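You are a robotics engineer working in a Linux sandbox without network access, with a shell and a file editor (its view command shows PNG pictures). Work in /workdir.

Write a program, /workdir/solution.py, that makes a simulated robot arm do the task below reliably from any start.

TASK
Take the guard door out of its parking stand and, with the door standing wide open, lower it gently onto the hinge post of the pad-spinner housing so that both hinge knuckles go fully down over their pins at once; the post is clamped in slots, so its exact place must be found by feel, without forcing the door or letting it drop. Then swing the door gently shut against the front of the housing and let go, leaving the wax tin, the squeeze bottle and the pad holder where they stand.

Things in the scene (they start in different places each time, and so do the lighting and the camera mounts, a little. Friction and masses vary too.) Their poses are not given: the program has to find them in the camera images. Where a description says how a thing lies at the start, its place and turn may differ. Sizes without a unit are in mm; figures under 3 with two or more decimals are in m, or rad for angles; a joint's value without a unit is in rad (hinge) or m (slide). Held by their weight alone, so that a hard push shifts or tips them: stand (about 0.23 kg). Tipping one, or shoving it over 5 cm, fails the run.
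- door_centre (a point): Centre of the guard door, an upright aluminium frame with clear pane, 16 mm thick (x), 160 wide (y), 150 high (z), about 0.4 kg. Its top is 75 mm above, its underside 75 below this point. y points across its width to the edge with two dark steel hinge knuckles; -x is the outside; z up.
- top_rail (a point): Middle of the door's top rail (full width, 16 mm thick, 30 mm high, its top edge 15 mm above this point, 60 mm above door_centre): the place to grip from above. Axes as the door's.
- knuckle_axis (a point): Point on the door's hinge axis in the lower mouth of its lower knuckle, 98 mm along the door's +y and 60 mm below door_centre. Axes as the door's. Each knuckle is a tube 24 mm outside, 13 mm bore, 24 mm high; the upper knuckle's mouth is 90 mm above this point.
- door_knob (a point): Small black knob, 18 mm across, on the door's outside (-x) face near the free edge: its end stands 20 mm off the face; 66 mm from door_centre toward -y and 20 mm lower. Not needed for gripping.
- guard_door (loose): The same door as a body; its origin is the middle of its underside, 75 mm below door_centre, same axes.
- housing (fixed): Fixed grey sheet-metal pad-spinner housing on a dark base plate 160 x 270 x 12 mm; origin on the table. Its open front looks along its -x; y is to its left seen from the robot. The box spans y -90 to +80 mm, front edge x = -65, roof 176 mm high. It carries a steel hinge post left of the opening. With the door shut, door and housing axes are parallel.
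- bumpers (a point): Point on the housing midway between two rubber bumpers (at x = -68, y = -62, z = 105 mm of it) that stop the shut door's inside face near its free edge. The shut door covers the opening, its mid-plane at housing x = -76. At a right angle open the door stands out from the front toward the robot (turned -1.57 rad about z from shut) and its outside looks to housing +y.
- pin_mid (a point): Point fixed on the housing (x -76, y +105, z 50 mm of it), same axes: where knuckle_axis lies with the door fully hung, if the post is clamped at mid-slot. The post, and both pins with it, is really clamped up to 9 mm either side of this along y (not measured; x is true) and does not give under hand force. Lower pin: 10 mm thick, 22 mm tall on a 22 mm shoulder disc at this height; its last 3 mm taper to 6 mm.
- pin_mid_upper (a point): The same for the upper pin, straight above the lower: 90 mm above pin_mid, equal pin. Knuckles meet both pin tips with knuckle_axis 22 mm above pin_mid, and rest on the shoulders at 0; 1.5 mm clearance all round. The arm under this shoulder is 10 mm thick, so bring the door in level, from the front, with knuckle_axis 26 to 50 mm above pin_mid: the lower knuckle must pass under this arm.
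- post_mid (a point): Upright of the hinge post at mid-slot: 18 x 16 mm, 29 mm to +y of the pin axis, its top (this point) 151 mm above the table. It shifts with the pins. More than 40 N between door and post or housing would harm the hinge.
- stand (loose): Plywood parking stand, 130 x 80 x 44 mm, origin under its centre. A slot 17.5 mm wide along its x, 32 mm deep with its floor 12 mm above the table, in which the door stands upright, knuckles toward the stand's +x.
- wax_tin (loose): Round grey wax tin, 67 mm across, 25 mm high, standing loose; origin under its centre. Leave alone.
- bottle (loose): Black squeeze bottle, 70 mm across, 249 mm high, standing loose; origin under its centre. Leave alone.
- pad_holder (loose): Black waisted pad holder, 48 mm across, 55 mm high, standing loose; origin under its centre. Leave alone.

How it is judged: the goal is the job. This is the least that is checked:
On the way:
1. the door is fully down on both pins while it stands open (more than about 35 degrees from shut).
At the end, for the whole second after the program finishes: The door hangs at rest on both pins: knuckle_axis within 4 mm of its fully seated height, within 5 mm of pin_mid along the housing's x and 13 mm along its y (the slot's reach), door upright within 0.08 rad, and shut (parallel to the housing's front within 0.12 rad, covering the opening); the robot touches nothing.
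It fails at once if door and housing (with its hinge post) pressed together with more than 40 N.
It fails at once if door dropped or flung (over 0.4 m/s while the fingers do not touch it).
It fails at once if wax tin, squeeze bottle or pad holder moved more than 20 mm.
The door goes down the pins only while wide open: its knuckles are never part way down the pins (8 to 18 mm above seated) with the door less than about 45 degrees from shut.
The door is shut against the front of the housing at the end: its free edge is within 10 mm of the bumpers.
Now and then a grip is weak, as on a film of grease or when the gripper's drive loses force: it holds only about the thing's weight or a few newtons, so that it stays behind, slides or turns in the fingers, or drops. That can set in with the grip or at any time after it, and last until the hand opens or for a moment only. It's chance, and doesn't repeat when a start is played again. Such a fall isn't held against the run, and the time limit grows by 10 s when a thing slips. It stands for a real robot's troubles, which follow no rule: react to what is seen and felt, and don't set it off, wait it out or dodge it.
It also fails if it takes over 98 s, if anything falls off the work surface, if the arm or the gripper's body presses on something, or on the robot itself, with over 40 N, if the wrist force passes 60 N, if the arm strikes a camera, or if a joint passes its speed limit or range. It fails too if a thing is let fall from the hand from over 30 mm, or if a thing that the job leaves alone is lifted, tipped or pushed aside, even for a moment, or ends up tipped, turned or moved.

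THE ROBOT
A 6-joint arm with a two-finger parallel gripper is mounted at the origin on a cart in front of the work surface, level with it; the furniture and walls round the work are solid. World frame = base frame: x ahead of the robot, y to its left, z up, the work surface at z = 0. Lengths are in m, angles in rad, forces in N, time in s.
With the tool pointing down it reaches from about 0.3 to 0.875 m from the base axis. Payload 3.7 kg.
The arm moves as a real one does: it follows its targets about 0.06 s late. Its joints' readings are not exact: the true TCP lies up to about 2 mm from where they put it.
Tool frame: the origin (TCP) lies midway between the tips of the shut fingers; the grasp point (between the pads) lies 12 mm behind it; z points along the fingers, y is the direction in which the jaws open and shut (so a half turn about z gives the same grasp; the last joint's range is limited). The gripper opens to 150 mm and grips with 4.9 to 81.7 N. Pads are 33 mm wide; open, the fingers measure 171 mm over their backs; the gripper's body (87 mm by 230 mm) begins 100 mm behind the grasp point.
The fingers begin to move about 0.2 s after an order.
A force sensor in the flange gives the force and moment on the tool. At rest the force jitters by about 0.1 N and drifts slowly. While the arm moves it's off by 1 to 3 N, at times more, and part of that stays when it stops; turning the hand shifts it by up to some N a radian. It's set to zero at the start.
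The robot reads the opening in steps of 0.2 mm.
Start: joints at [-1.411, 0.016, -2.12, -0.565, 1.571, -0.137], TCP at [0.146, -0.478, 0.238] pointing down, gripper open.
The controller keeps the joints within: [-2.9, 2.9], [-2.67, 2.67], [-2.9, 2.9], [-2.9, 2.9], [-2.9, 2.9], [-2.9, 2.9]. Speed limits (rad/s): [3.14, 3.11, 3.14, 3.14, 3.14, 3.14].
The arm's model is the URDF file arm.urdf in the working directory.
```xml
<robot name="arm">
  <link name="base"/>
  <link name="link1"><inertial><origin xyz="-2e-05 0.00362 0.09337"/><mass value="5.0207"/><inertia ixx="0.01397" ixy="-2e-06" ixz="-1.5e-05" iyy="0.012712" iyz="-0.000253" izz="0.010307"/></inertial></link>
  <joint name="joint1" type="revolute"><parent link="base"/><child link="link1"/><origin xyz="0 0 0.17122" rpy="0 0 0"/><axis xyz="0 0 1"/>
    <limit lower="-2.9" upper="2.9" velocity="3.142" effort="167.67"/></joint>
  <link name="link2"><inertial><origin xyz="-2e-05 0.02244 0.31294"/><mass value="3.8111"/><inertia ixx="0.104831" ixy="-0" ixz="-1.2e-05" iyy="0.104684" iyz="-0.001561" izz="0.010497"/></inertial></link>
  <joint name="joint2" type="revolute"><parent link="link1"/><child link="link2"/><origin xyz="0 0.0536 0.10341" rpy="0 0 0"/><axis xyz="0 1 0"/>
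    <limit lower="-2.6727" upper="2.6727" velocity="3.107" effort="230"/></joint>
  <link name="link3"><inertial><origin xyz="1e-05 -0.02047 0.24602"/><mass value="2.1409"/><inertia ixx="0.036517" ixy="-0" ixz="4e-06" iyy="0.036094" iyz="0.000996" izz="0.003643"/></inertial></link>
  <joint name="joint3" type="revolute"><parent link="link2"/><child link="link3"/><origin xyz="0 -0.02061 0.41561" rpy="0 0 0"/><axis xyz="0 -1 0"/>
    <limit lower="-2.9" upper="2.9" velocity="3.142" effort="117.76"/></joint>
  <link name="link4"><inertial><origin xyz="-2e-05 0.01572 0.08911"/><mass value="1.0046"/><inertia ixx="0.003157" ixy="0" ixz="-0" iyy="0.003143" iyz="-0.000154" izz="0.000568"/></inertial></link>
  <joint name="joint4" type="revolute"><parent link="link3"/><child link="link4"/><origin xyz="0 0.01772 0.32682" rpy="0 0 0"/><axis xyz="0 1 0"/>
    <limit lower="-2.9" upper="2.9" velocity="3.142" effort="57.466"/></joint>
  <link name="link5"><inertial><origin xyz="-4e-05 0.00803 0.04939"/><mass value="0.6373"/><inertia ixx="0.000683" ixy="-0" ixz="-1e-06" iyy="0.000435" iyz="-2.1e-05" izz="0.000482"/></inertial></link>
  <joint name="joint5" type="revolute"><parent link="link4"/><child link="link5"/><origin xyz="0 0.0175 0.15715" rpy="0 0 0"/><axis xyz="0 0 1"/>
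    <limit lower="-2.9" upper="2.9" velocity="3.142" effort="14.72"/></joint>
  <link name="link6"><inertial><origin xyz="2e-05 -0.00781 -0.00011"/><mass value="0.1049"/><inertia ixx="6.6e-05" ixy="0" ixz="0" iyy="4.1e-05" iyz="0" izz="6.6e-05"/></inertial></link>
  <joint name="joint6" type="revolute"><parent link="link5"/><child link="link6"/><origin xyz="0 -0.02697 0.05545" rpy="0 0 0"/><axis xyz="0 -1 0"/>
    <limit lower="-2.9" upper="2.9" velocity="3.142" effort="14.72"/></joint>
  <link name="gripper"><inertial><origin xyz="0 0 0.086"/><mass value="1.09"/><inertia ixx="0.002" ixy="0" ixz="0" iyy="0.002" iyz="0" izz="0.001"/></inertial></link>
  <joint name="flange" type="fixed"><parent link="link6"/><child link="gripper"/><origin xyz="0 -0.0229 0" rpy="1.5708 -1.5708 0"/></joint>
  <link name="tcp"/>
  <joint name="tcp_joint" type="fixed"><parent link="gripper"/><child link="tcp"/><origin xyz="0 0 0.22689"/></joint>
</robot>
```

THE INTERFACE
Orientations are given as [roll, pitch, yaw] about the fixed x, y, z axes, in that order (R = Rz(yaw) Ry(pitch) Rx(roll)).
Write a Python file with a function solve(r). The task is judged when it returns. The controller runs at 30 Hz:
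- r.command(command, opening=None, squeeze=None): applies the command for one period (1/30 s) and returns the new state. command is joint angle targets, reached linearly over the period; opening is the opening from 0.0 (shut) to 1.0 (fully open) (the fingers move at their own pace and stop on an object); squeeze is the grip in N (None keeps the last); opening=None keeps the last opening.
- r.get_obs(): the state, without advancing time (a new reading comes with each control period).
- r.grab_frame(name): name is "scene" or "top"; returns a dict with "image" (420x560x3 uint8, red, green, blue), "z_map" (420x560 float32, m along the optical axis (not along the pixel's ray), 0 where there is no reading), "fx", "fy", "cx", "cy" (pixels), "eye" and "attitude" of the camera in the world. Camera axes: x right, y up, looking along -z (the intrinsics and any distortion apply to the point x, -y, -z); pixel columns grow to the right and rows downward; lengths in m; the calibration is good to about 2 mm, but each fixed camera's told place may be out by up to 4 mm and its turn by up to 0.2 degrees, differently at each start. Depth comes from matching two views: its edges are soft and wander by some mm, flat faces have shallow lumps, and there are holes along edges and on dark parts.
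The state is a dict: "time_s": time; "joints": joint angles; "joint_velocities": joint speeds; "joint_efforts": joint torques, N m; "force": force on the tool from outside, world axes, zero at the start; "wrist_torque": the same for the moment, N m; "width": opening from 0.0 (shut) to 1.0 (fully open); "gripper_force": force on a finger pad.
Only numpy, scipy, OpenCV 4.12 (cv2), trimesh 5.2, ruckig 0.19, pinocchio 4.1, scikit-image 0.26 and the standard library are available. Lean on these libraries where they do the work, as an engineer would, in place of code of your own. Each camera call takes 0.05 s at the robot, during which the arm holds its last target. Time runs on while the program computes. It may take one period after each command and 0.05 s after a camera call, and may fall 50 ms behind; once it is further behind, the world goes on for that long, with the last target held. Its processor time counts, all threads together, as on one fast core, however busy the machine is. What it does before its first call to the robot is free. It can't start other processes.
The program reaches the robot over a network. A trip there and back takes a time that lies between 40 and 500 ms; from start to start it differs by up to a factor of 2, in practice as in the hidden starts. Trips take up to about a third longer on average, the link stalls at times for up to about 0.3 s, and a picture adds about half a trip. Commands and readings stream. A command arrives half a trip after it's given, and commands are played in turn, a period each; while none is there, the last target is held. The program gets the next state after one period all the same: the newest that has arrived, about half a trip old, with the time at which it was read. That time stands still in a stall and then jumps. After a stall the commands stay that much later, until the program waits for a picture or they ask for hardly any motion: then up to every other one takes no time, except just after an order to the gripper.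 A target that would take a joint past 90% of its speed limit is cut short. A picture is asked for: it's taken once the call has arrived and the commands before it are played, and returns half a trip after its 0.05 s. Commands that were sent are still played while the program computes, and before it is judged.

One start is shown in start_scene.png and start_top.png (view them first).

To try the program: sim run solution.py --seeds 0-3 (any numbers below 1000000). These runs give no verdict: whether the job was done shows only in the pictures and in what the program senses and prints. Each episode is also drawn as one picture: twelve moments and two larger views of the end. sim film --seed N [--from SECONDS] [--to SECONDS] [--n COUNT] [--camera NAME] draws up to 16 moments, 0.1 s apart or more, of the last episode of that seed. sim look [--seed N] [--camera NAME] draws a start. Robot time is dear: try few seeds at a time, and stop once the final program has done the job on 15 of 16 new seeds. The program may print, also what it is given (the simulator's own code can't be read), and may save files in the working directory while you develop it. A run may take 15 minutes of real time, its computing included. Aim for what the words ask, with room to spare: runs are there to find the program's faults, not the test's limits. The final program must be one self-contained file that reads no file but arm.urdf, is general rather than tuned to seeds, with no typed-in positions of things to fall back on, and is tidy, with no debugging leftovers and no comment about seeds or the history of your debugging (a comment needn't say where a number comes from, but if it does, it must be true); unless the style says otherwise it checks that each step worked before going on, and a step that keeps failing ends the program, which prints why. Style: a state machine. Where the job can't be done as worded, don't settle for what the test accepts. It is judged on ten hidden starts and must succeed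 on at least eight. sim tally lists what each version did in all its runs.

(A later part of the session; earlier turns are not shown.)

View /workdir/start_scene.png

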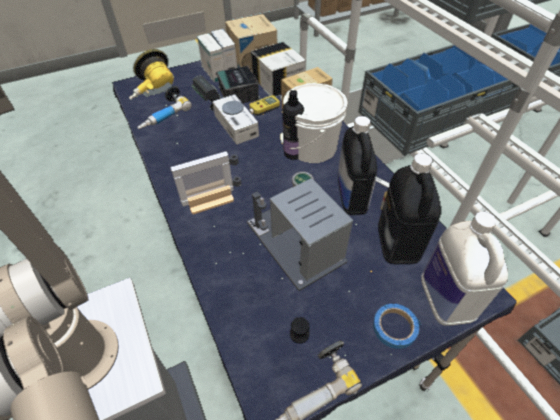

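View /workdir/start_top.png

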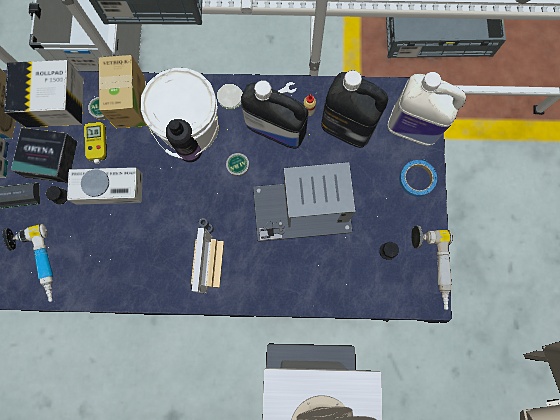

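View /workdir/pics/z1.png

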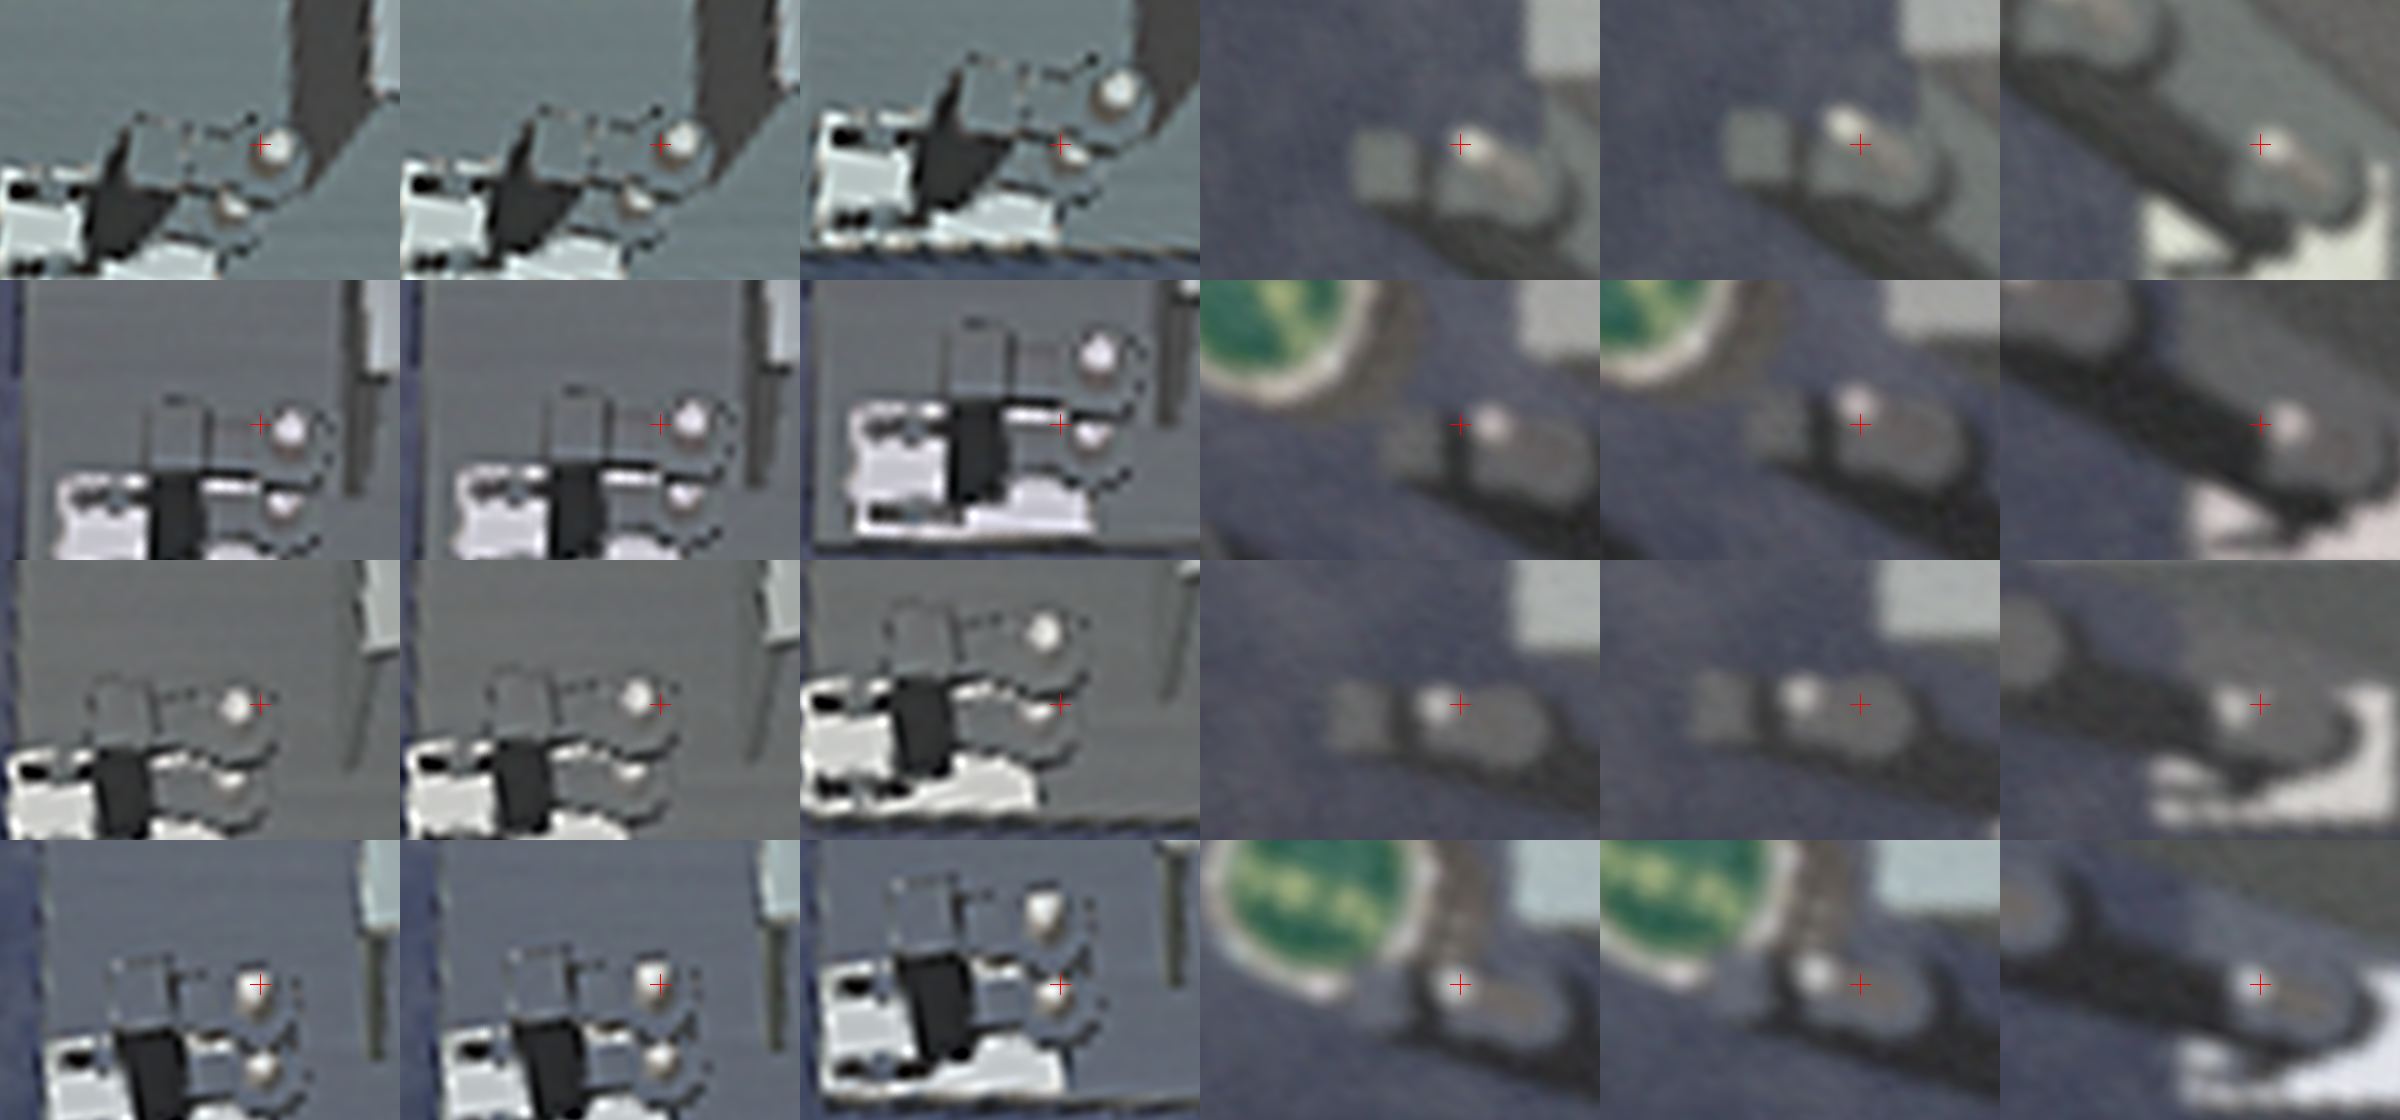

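```bash
cd /workdir; cat > dev/base.py <<'E'
import numpy as np
import cv2
import pinocchio as pin
import ruckig
from scipy import ndimage, optimize
from scipy.spatial.transform import Rotation

DT = 1 / 30
STROKE = 0.150
UP = np.array([0.0, 0.0, 1.0])
def turn(yaw): return Rotation.from_euler("z", yaw).as_matrix()
def wrap(a): return (a + np.pi) % (2 * np.pi) - np.pi

class View:
    def __init__(self, frame):
        self.f = frame
        self.eye = np.asarray(frame["eye"])
        self.axes = Rotation.from_euler("xyz", frame["attitude"]).as_matrix()
        self.grey = frame["image"].astype(np.float32).mean(axis=2)
        z = frame["z_map"]
        v, u = np.indices(z.shape)
        rays = np.stack([(u - frame["cx"]) / frame["fx"], (frame["cy"] - v) / frame["fy"], -np.ones(z.shape)], -1)
        self.cloud = (rays * np.where(z > 0, z, np.nan)[..., None]) @ self.axes.T + self.eye
        h=self.cloud[...,2]
        self.cloud[...,2]-=np.median(h[abs(h)<.015])
    def brightness(self, points):
        c = (points - self.eye) @ self.axes
        u = self.f["cx"] - self.f["fx"] * c[..., 0] / c[..., 2]
        v = self.f["cy"] + self.f["fy"] * c[..., 1] / c[..., 2]
        return ndimage.map_coordinates(self.grey, [v, u], order=1, mode="nearest")
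    def patches(self,h,size):
        P=self.cloud
        lab,n=ndimage.label((abs(P[...,2]-h)<.016)&(np.hypot(P[...,0],P[...,1])<.875))
        for i in np.flatnonzero(np.bincount(lab.ravel())>100)[1:]:
            Q=P[lab==i]
            c,s,a=cv2.minAreaRect((Q[:,:2]*1000).astype(np.float32));a=np.radians(a)
            if s[0]>s[1]: s=s[::-1];a+=np.pi/2
            if abs(np.array(s)/1000-size).max()<.03: yield np.r_[np.array(c)/1000,(a+np.pi/2)%np.pi-np.pi/2]
    def fit(self,p,h,size):
        t=np.linspace(-.42,.42,21);o=np.ones(21)*.5
        L=np.r_[np.c_[o,t],np.c_[-o,t],np.c_[t,o],np.c_[t,-o]]*size;N=np.repeat([[1,0],[-1,0],[0,1],[0,-1]],21,0)
        def pts(p):
            R=turn(p[2])[:,:2]
            return L@R.T+[p[0],p[1],h],N@R.T
        for reach in (.012,.006,.004):
            X,n=pts(p);d=np.arange(-reach,reach,.00025)
            gr=-ndimage.gaussian_filter1d(self.brightness(X[:,None]+d[None,:,None]*n[:,None]),5,axis=1,order=1,mode='nearest')
            E=X+d[gr.argmax(1)][:,None]*n
            res=lambda q:((pts(q)[0]-E)*n).sum(1)
            p=optimize.least_squares(res,p,loss='cauchy',f_scale=.0007,x_scale=.01).x
        return p,np.mean(abs(res(p))<.0015),np.median(gr.max(1))

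class Arm:
    def __init__(self,r):
        self.r=r
        self.model=pin.buildModelFromUrdf("arm.urdf");self.data=self.model.createData();self.tcp=self.model.getFrameId("tcp")
        self.obs=r.get_obs();self.q=np.array(self.obs["joints"]);self.pose=self.pose_of(self.q)
        self.opening=1.;self.squeeze=None
    def fk(self,q):
        pin.framesForwardKinematics(self.model,self.data,q);return self.data.oMf[self.tcp]
    def pose_of(self,q):
        M=self.fk(q);return np.r_[M.translation,np.arctan2(M.rotation[1,0],M.rotation[0,0])]
    def ik(self,pose,q):
        R=turn(pose[3])@np.diag([1.,-1,-1])
        for _ in range(30):
            M=self.fk(q);e=np.r_[pose[:3]-M.translation,pin.log3(R@M.rotation.T)]
            if abs(e).max()<1e-6:break
            q=q+np.linalg.solve(pin.computeFrameJacobian(self.model,self.data,q,self.tcp,pin.LOCAL_WORLD_ALIGNED),e)
        return q
    def step(self,pose=None):
        if pose is not None: self.pose=np.array(pose);self.q=self.ik(self.pose,self.q)
        self.obs=self.r.command(self.q,self.opening,self.squeeze)
    def wait(self,t):
        for _ in range(round(t/DT)):self.step()
    def move(self,goal,v=.15,w=1.):
        a=self.pose.copy();d=goal-a;T=max(1.875*np.linalg.norm(d[:3])/v,1.875*abs(d[3])/w,np.sqrt(5.8*np.linalg.norm(d[:3])/(v*4)),.3)
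        for s in np.linspace(0,1,int(T/DT)+2)[1:]:self.step(a+d*(10*s**3-15*s**4+6*s**5))
E
cat > dev/rec.py <<'E'
import pickle,time,numpy as np
class Rec:
    def __init__(s,r): s.r=r;s.log=[];s.frames=[];s.marks=[]
    def get_obs(s): return s.r.get_obs()
    def command(s,q,opening=None,squeeze=None):
        o=s.r.command(q,opening,squeeze);s.log.append((np.array(q),opening,o));return o
    def grab_frame(s,n):
        f=s.r.grab_frame(n);s.frames.append(dict(f,name=n,i=len(s.log)));return f
    def mark(s,t): s.marks.append((len(s.log),t))
    def save(s,tag):
        e=s.frames[0]['eye'];name=f'/workdir/data/{tag}_{int(e[0]*1e5)}.pkl'
        pickle.dump((s.log,s.frames,s.marks),open(name,'wb'));print('saved',name)
E
cat > dev/e1.py <<'E'
import sys;sys.path.insert(0,'/workdir/dev')
from base import *
from rec import Rec
def solve(r):
    r=Rec(r)
    try: run(r)
    finally: r.save('e1')
def run(r):
    vs=[View(r.grab_frame(n)) for n in('top','scene')]
    def find(h,size):
        p,q,c=max((vs[0].fit(p,h,size) for p in vs[0].patches(h,size)),key=lambda x:x[1]*x[2]);p2,q2,c2=vs[1].fit(p,h,size);print(p,q,c,p2,q2,c2);return (p+p2)/2
    H=find(.176,(.13,.17));D=find(.162,(.016,.16))
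    RH=turn(H[2]);O=np.r_[H[:2],0]+RH@[0,.005,0]
    head=D[2]+np.pi/2
    if np.cos(head)<0:head-=np.pi
    s=np.arange(-.012,.012,.00025);ss=[]
    for v in vs:
        X,Y=np.meshgrid(np.arange(-.008,.008,.00025),s,indexing='ij')
        b=ndimage.gaussian_filter(v.brightness(np.stack([X-.076,Y+.105,X*0+.162],-1)@RH.T+O),6);i=np.unravel_index(b.argmax(),b.shape);ss.append(Y[i]);print(X[i],Y[i])
    s=np.mean(ss);P=O+RH@[-.076,.105+s,0]
    a=Arm(r);print(a.pose)
    flip=0
    for flip in (0,np.pi,-np.pi):
        print(flip, wrap(head+flip-a.pose[3]))
    # q6 ~ q1 - yaw + const
    q6=lambda xy,yaw:a.q[5]+(np.arctan2(xy[1],xy[0])-np.arctan2(a.pose[1],a.pose[0]))-(yaw-a.pose[3])
    flip=min((0,np.pi,-np.pi),key=lambda f:abs(q6(P,H[2]+f+.5)))
    a.opening=.4
    a.move(np.r_[.36,-.33,.30,a.pose[3]],.5)
    a.move(np.r_[D[:2],.27,head+flip],.5,1.5);print(a.q)
    ZG=.162-.028
    a.move(np.r_[D[:2],ZG,head+flip],.2);a.wait(.5);r.grab_frame('scene');r.mark('close')
    a.opening=0;a.squeeze=60;a.wait(2);r.grab_frame('scene');r.mark('lift')
    def at(x,y,z): return np.r_[P+RH@[x-.098,y,0]+UP*(.05+z+ZG-.027),H[2]+flip]
    a.move(a.pose+[0,0,.058,0],.1);a.wait(1);r.grab_frame('scene');r.mark('carry')
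    a.move(at(-.06,.08,.035));a.move(at(-.031,.029,.035));a.wait(1);r.grab_frame('scene');r.grab_frame('top')
    def feel(d,dist,v,th):
        a.wait(.8);f0=a.obs['force'];p0=a.pose.copy();r.mark('feel')
        for k in range(int(dist/v/DT)):
            a.step(p0+np.r_[d*v*DT*k,0])
            if -(a.obs['force']-f0)@d>th:break
        p=a.pose_of(a.obs['joints']);print('touch',RH.T@(p[:3]-at(0,0,0)[:3]),a.obs['force']-f0);a.wait(1);r.mark('off');return RH.T@(p[:3]-at(0,0,0)[:3])
    x=feel(RH[:,0],.02,.004,2.5)[0]+.021
    a.move(at(x-.028,.029,.035),.05);a.move(at(x-.025,0,.035),.05);a.move(at(x,0,.035),.05)
    y=feel(RH[:,1],.02,.004,2.5)[1]-.009
    a.move(at(x,y,.035),.05);a.move(at(x,y,.027),.05);r.grab_frame('scene')
    feel(-UP,.032,.006,6);r.grab_frame('scene');r.grab_frame('top')
E
sim run dev/e1.py --seeds 0
```

```text
seed 0: ran (37.3 s)
  peaks (forces smoothed over 0.04 s; joint_speed as a share of its limit): {'wrist_N': 51.66, 'joint_speed': 0.38}
  printed:
    [ 0.6344261  -0.08395095 -0.1968379 ] 1.0 5.740897 [ 0.63114855 -0.08303085 -0.19917183] 1.0 3.3147278
    [ 0.47627692  0.22870429 -1.48366057] 0.9047619047619048 9.466742 [ 0.47309701  0.23166125 -1.48431293] 1.0 4.9372
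    0.001250000000000008 0.005500000000000015
    -0.001999999999999995 0.005500000000000015
    [ 0.1461646  -0.47757376  0.23776431 -1.27400376]
    0 1.3608133364547994
    3.141592653589793 -1.7807793171349946
    -3.141592653589793 -1.7807793171349942
    [ 0.32184906  0.04024016 -1.98391598 -0.45335896  1.57079275  0.23503581]
    touch [-0.01996474  0.02898269  0.0346264 ] [-2.98239954  0.82600704  0.1229049 ]
    touch [0.00106605 0.01003767 0.03493378] [ 0.19475235 -2.61595485  0.73858996]
    touch [ 0.00121124  0.00094435 -0.00023891] [-7.34531703 -1.40004883  7.20843662]
    saved /workdir/data/e1_33853.pkl
seed 0 drawn, picture: /workdir/pics/film_5_0.png
1 run
```

View /workdir/pics/film_5_0.png

```bash
cd /workdir; python -c "import matplotlib" ; cat > dev/plot.py <<'E'
import sys,pickle,numpy as np,cv2
sys.path.insert(0,'dev')
import pinocchio as pin
m=pin.buildModelFromUrdf('arm.urdf');d=m.createData();k=m.getFrameId('tcp')
def fk(q): pin.framesForwardKinematics(m,d,np.array(q));return d.oMf[k].translation.copy()
log,frames,marks=pickle.load(open(sys.argv[1],'rb'))
a=int(sys.argv[2]) if len(sys.argv)>2 else 0;b=int(sys.argv[3]) if len(sys.argv)>3 else len(log)
L=log[a:b]
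C=np.array([fk(l[0]) for l in L]);M=np.array([fk(l[2]['joints']) for l in L])
S=[('force',np.array([l[2]['force'] for l in L]),12),('torque',np.array([l[2]['wrist_torque'] for l in L]),3),('pos mm',(M-M[-1])*1e3,60),('cmd-meas',(C-M)*1e3,6),('width mm,grip',np.array([[l[2]['width']*150,l[2]['gripper_force']] for l in L]),90)]
W=1800;Hh=260;ims=[]
for n,Y,lim in S:
    im=np.full((Hh,W,3),255,np.uint8);lo=max(Y.min(),-lim);hi=min(Y.max(),lim);f=lambda y:Hh-8-(np.clip(y,lo,hi)-lo)/(hi-lo+1e-9)*(Hh-16)
    st=10**np.floor(np.log10((hi-lo)/2+1e-6));st*=2 if (hi-lo)/st>10 else 1
    for g in np.arange(np.ceil(lo/st)*st,hi,st): cv2.line(im,(0,int(f(g))),(W,int(f(g))),(220,)*3);cv2.putText(im,'%.3g'%round(g,4),(0,int(f(g))),0,.4,(0,0,0))
    for i,t in marks:
        if a<=i<b: x=int((i-a)/len(L)*W);cv2.line(im,(x,0),(x,Hh),(150,)*3);cv2.putText(im,f'{t}{i}',(x,30),0,.4,(0,0,0))
    for j in range(Y.shape[1]): cv2.polylines(im,[np.c_[np.arange(len(L))/len(L)*W,f(Y[:,j])].astype(np.int32)],False,[(0,0,255),(0,160,0),(255,0,0)][j])
    cv2.putText(im,n,(60,14),0,.5,(0,0,0));im[-1]=0;ims.append(im)
cv2.imwrite('pics/plot.png',np.vstack(ims));print(marks,len(log))
E
python dev/plot.py data/e1_33853.pkl
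```

View /workdir/pics/plot.png

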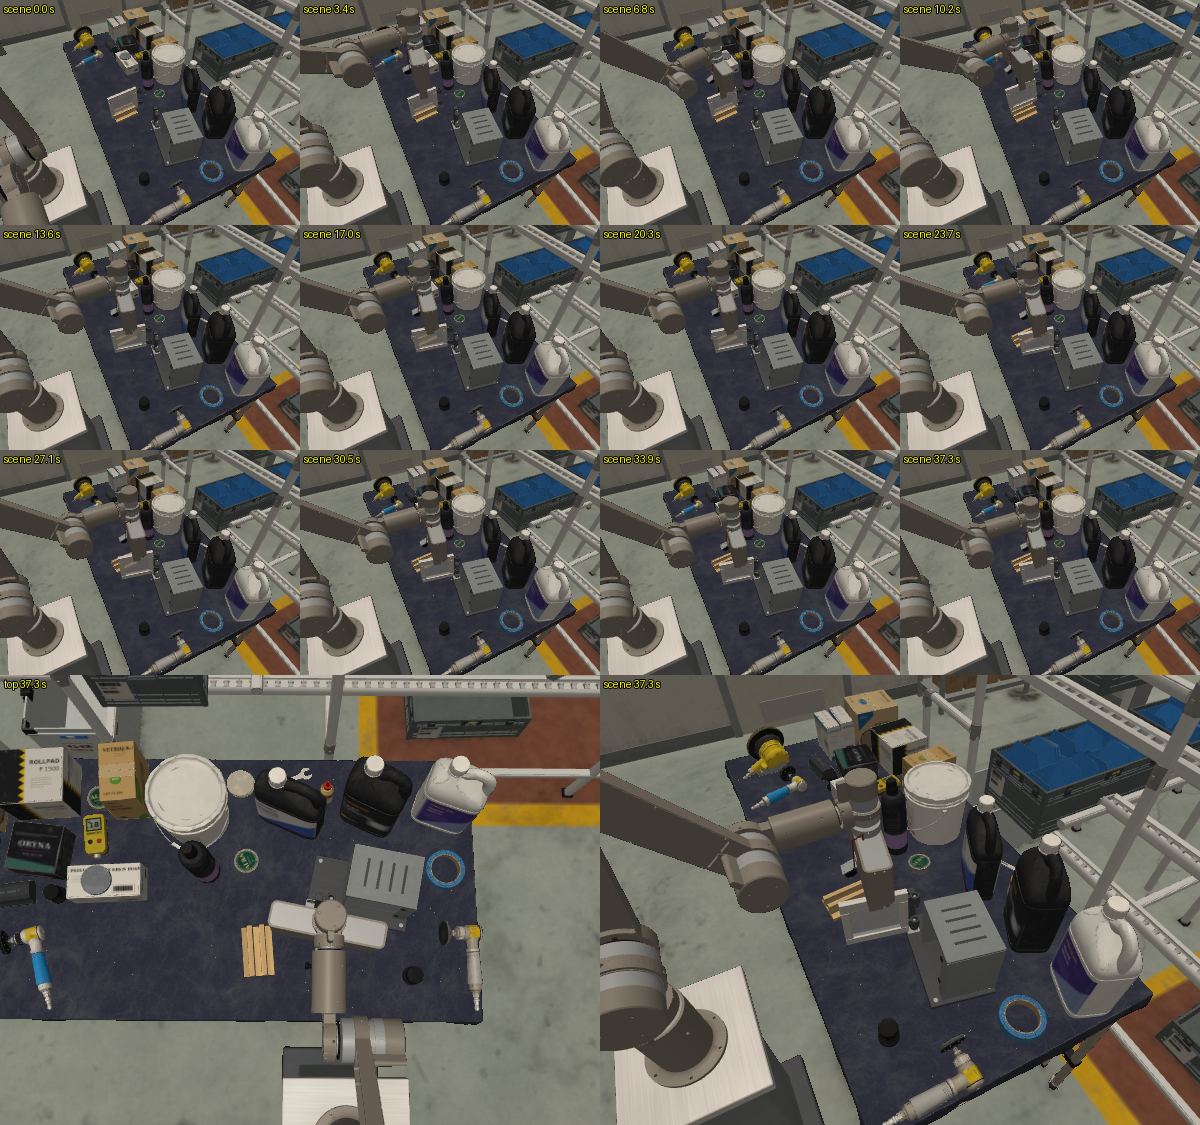

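```text
[(150, 'close'), (210, 'lift'), (273, 'carry'), (382, 'feel'), (508, 'off'), (610, 'feel'), (733, 'off'), (790, 'feel'), (971, 'off')] 971
Traceback (most recent call last):
  File "<string>", line 1, in <module>
    import matplotlib
ModuleNotFoundError: No module named 'matplotlib'
```

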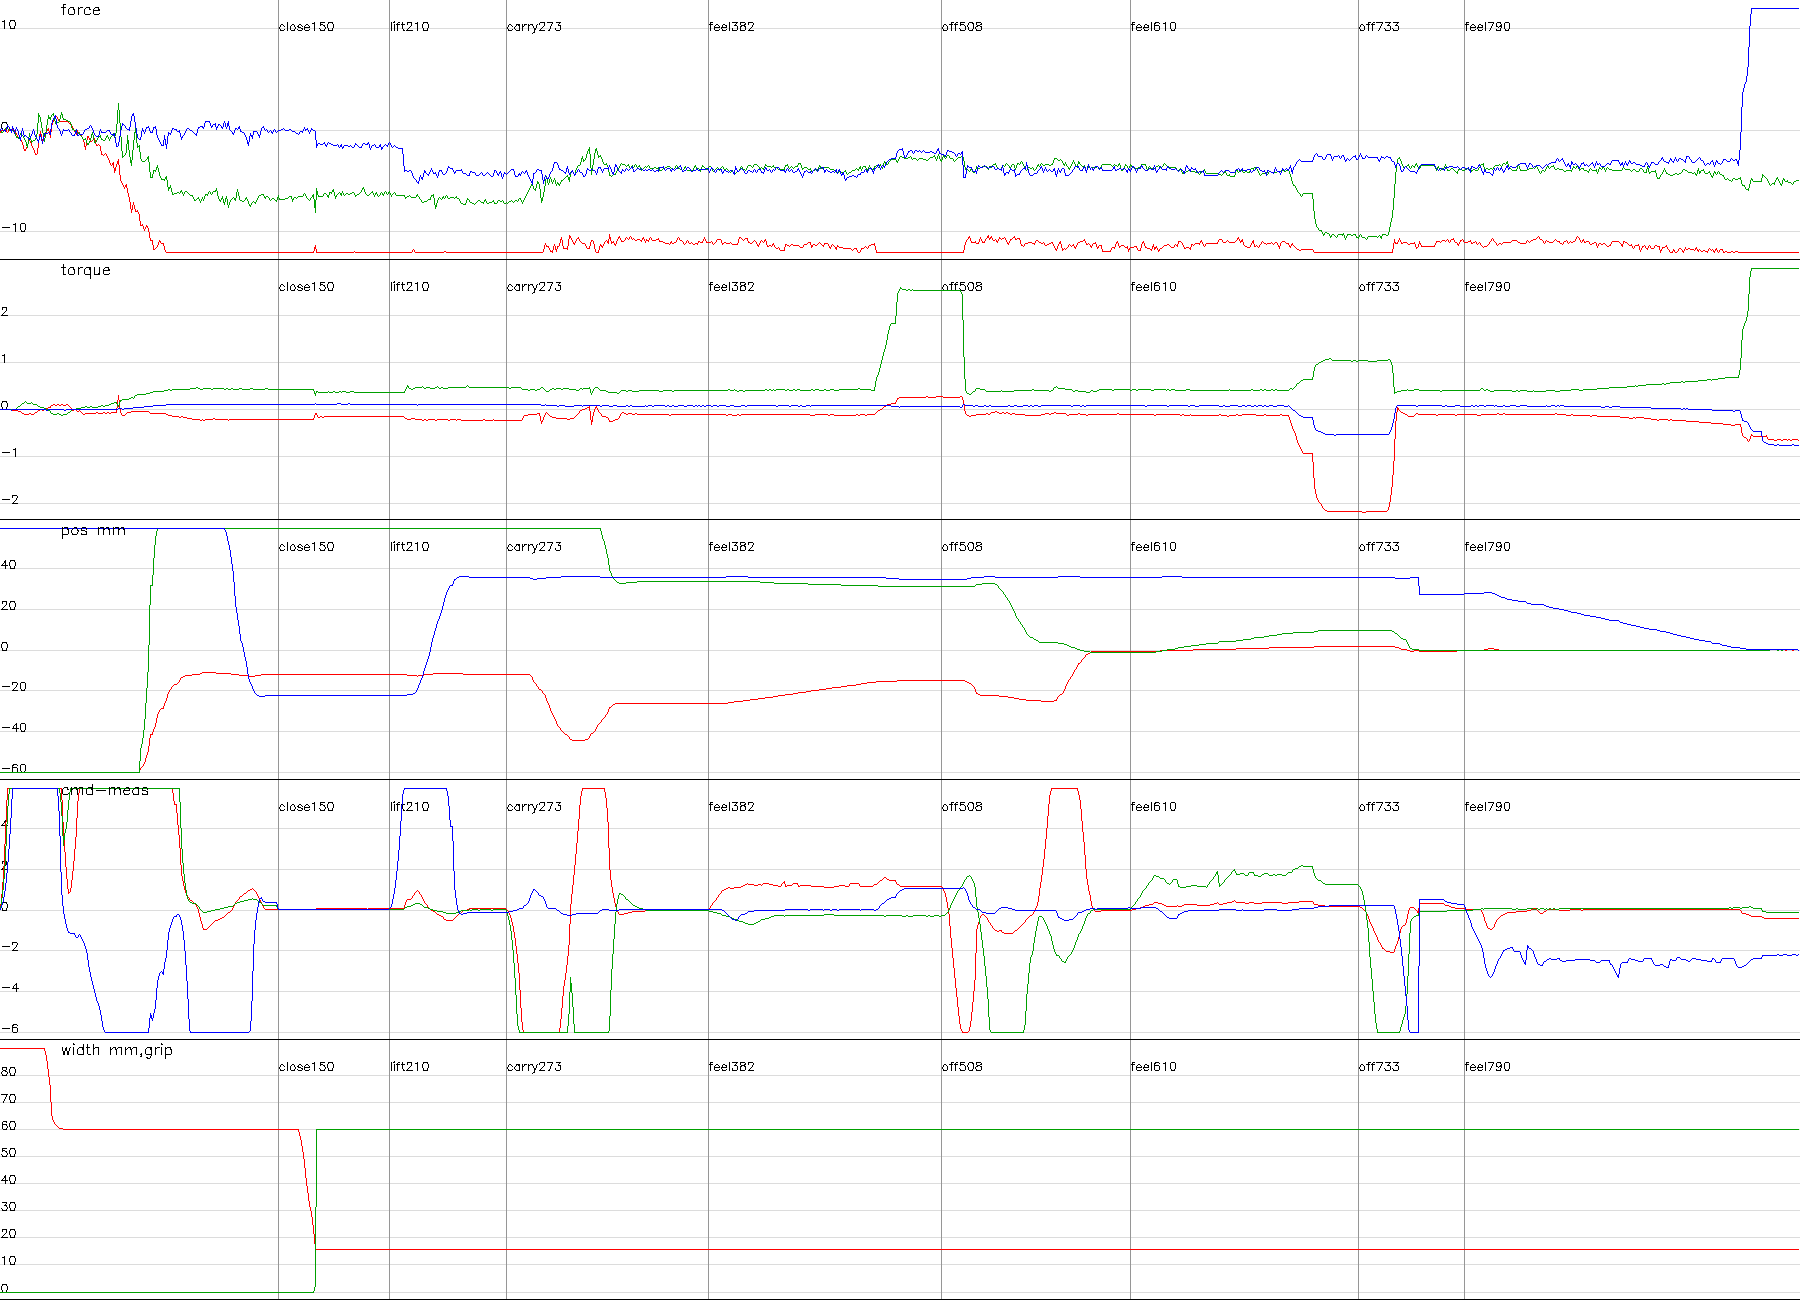

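```bash
cd /workdir; cat > dev/tab.py <<'E'
import sys,pickle,numpy as np
import pinocchio as pin
np.set_printoptions(precision=2,suppress=True,linewidth=200,floatmode='fixed')
m=pin.buildModelFromUrdf('arm.urdf');d=m.createData();k=m.getFrameId('tcp')
def fk(q): pin.framesForwardKinematics(m,d,np.array(q));return d.oMf[k].translation.copy()*1e3
log,frames,marks=pickle.load(open(sys.argv[1],'rb'))
for rg in sys.argv[2:]:
  print()
  for i in range(*map(int,rg.split(':'))):
    q,op,o=log[i];print(i,'%.2f'%o['time_s'],fk(q),fk(o['joints']),o['force'],o['wrist_torque'],'%.1f %.1f'%(o['width']*150,o['gripper_force']))
E
python dev/tab.py data/e1_33853.pkl 468:490:2 690:716:2 830:930:10 932:952
python - <<'E'
import pickle,cv2,numpy as np
log,fr,m=pickle.load(open('/workdir/data/e1_33853.pkl','rb'))
ims=[cv2.resize(f['image'][120:290,160:340,::-1],None,fx=3.5,fy=3.5,interpolation=cv2.INTER_CUBIC) for f in fr if f['name']=='scene'][1:]
cv2.imwrite('/workdir/pics/z1.png',np.vstack([np.hstack(ims[:3]),np.hstack(ims[3:6])]))
E
```

View /workdir/pics/z1.png

```text

468 17.97 [471.46  96.26 192.00] [470.30  96.50 192.00] [-11.64  -3.96  -4.13] [-0.11  0.42  0.08] 15.8 59.9
470 18.03 [471.72  96.20 192.00] [470.56  96.45 192.00] [-11.26  -3.86  -3.79] [-0.11  0.41  0.08] 15.8 59.9
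472 18.07 [471.98  96.15 192.00] [470.73  96.42 192.00] [-11.18  -3.62  -3.81] [-0.10  0.41  0.08] 15.8 59.9
474 18.14 [472.24  96.10 192.00] [470.87  96.38 191.91] [-12.40  -3.68  -3.36] [-0.03  0.74  0.08] 15.8 59.9
476 18.23 [472.51  96.05 192.00] [470.99  96.34 191.70] [-13.61  -3.79  -3.48] [0.03 1.09 0.08] 15.8 59.9
478 18.30 [472.64  96.02 192.00] [471.08  96.31 191.55] [-14.01  -3.41  -3.17] [0.09 1.41 0.08] 15.8 59.9
480 18.36 [472.64  96.02 192.00] [471.18  96.30 191.44] [-15.60  -3.12  -2.86] [0.12 1.73 0.08] 15.8 59.9
482 18.38 [472.64  96.02 192.00] [471.20  96.30 191.41] [-16.05  -2.94  -2.77] [0.12 1.82 0.06] 15.8 59.9
484 18.50 [472.64  96.02 192.00] [471.40  96.31 191.16] [-17.93  -3.23  -2.16] [0.23 2.44 0.06] 15.8 59.9
486 18.57 [472.64  96.02 192.00] [471.47  96.31 191.02] [-18.26  -2.64  -1.97] [0.26 2.58 0.06] 15.8 59.9
488 18.62 [472.64  96.02 192.00] [471.47  96.32 190.96] [-18.11  -2.80  -2.69] [0.27 2.53 0.06] 15.8 59.9

690 25.35 [488.02  74.24 192.00] [487.67  72.48 192.01] [-11.62  -4.19  -4.13] [-0.12  0.41  0.08] 15.8 59.9
692 25.43 [488.07  74.50 192.00] [487.74  72.81 192.01] [-10.98  -4.02  -3.78] [-0.12  0.40  0.08] 15.8 59.9
694 25.48 [488.13  74.76 192.00] [487.79  73.01 192.02] [-11.17  -4.01  -3.80] [-0.12  0.40  0.07] 15.8 59.9
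696 25.53 [488.18  75.02 192.00] [487.83  73.18 192.02] [-11.52  -4.50  -3.48] [-0.26  0.45  0.03] 15.8 59.9
698 25.60 [488.23  75.28 192.00] [487.84  73.31 191.98] [-11.41  -5.41  -3.65] [-0.42  0.46 -0.02] 15.8 59.9
700 25.70 [488.28  75.54 192.00] [487.89  73.48 191.95] [-11.79  -6.05  -3.12] [-0.67  0.55 -0.09] 15.8 59.9
702 25.77 [488.34  75.80 192.00] [487.93  73.61 191.93] [-11.75  -6.52  -3.06] [-0.87  0.62 -0.14] 15.8 59.9
704 25.78 [488.34  75.80 192.00] [487.93  73.64 191.93] [-11.73  -6.26  -3.06] [-0.93  0.63 -0.16] 15.8 59.9
706 25.78 [488.34  75.80 192.00] [487.93  73.64 191.93] [-11.73  -6.26  -3.06] [-0.93  0.63 -0.16] 15.8 59.9
708 25.78 [488.34  75.80 192.00] [487.93  73.64 191.93] [-11.73  -6.26  -3.06] [-0.93  0.63 -0.16] 15.8 59.9
710 26.04 [488.34  75.80 192.00] [488.08  74.26 191.85] [-13.06  -9.51  -2.28] [-1.85  0.94 -0.44] 15.8 60.0
712 26.09 [488.34  75.80 192.00] [488.10  74.36 191.84] [-13.13  -9.93  -2.63] [-1.96  0.99 -0.47] 15.8 60.0
714 26.16 [488.34  75.80 192.00] [488.14  74.49 191.82] [-13.29 -10.38  -2.85] [-2.09  1.04 -0.51] 15.8 60.1

830 30.52 [486.13  64.79 176.00] [486.22  64.75 178.66] [-10.50  -3.93  -3.46] [-0.11  0.38  0.07] 15.8 59.9
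840 30.87 [486.13  64.79 174.00] [486.13  64.75 176.40] [-10.93  -3.80  -2.85] [-0.10  0.39  0.08] 15.8 59.9
850 31.20 [486.13  64.79 172.00] [486.13  64.74 174.41] [-10.83  -3.79  -3.31] [-0.13  0.42  0.07] 15.8 59.9
860 31.52 [486.13  64.79 170.00] [486.12  64.72 172.46] [-11.07  -3.94  -3.69] [-0.14  0.44  0.06] 15.8 59.9
870 31.82 [486.13  64.79 168.00] [486.12  64.72 170.71] [-10.93  -3.96  -3.04] [-0.15  0.46  0.05] 15.8 59.9
880 32.20 [486.13  64.79 166.00] [486.12  64.72 168.41] [-11.27  -4.09  -3.28] [-0.18  0.50  0.04] 15.8 59.9
890 32.53 [486.13  64.79 164.00] [486.12  64.71 166.41] [-11.39  -4.24  -3.74] [-0.20  0.52  0.04] 15.8 59.9
900 32.80 [486.13  64.79 162.00] [486.12  64.71 164.81] [-11.73  -4.39  -3.30] [-0.22  0.55  0.02] 15.8 59.9
910 33.18 [486.13  64.79 160.00] [486.11  64.70 162.51] [-11.71  -3.97  -2.65] [-0.25  0.59  0.02] 15.8 59.9
920 33.52 [486.13  64.79 158.00] [486.11  64.70 160.51] [-11.94  -4.31  -3.45] [-0.27  0.62 -0.00] 15.8 59.9

932 33.93 [486.13  64.79 155.60] [486.11  64.70 158.01] [-12.56  -4.75  -3.10] [-0.32  0.67 -0.02] 15.8 59.9
933 33.97 [486.13  64.79 155.40] [486.11  64.70 157.81] [-12.76  -4.92  -3.14] [-0.32  0.68 -0.02] 15.8 59.9
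934 34.00 [486.13  64.79 155.20] [486.11  64.70 157.60] [-11.92  -5.05  -2.79] [-0.33  0.68 -0.03] 15.8 59.9
935 34.03 [486.13  64.79 155.00] [486.11  64.70 157.40] [-12.65  -4.73  -3.02] [-0.33  0.68 -0.03] 15.8 59.9
936 34.04 [486.13  64.79 154.80] [486.11  64.69 157.35] [-11.97  -4.89  -2.92] [-0.33  0.68 -0.02] 15.8 59.9
937 34.04 [486.13  64.79 154.60] [486.11  64.69 157.35] [-11.97  -4.89  -2.92] [-0.33  0.68 -0.02] 15.8 59.9
938 34.07 [486.13  64.79 154.40] [486.11  64.70 157.20] [-12.56  -4.80  -3.47] [-0.32  0.69 -0.03] 15.8 59.9
939 34.10 [486.13  64.79 154.20] [486.13  64.70 157.03] [-13.59  -4.65  -1.45] [-0.32  0.88 -0.05] 15.8 59.9
940 34.19 [486.13  64.79 154.00] [486.28  64.67 156.76] [-18.15  -5.43   3.54] [-0.55  1.68 -0.22] 15.8 59.9
941 34.21 [486.13  64.79 154.00] [486.30  64.66 156.72] [-18.93  -5.48   4.38] [-0.59  1.80 -0.24] 15.8 59.9
942 34.23 [486.13  64.79 154.00] [486.33  64.66 156.68] [-19.36  -5.82   4.90] [-0.62  1.91 -0.26] 15.8 59.9
943 34.26 [486.13  64.79 154.00] [486.37  64.65 156.60] [-20.88  -5.94   6.59] [-0.67  2.14 -0.31] 15.8 59.9
944 34.29 [486.13  64.79 154.00] [486.41  64.64 156.53] [-23.44  -5.54   9.55] [-0.65  2.75 -0.34] 15.8 59.9
945 34.36 [486.13  64.79 154.00] [486.44  64.68 156.43] [-29.60  -4.78  17.31] [-0.53  4.31 -0.42] 15.8 59.9
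946 34.39 [486.13  64.79 154.00] [486.45  64.71 156.40] [-32.04  -5.07  19.65] [-0.58  4.80 -0.46] 15.8 59.9
947 34.39 [486.13  64.79 154.00] [486.45  64.71 156.40] [-32.04  -5.07  19.65] [-0.58  4.80 -0.46] 15.8 59.9
948 34.39 [486.13  64.79 154.00] [486.45  64.71 156.40] [-32.04  -5.07  19.65] [-0.58  4.80 -0.46] 15.8 59.9
949 34.39 [486.13  64.79 154.00] [486.45  64.71 156.40] [-32.04  -5.07  19.65] [-0.58  4.80 -0.46] 15.8 59.9
950 34.39 [486.13  64.79 154.00] [486.45  64.71 156.40] [-32.04  -5.07  19.65] [-0.58  4.80 -0.46] 15.8 59.9
951 34.54 [486.13  64.79 154.00] [486.51  64.85 156.26] [-43.80  -4.42  34.43] [-0.57  7.75 -0.66] 15.8 60.0
```

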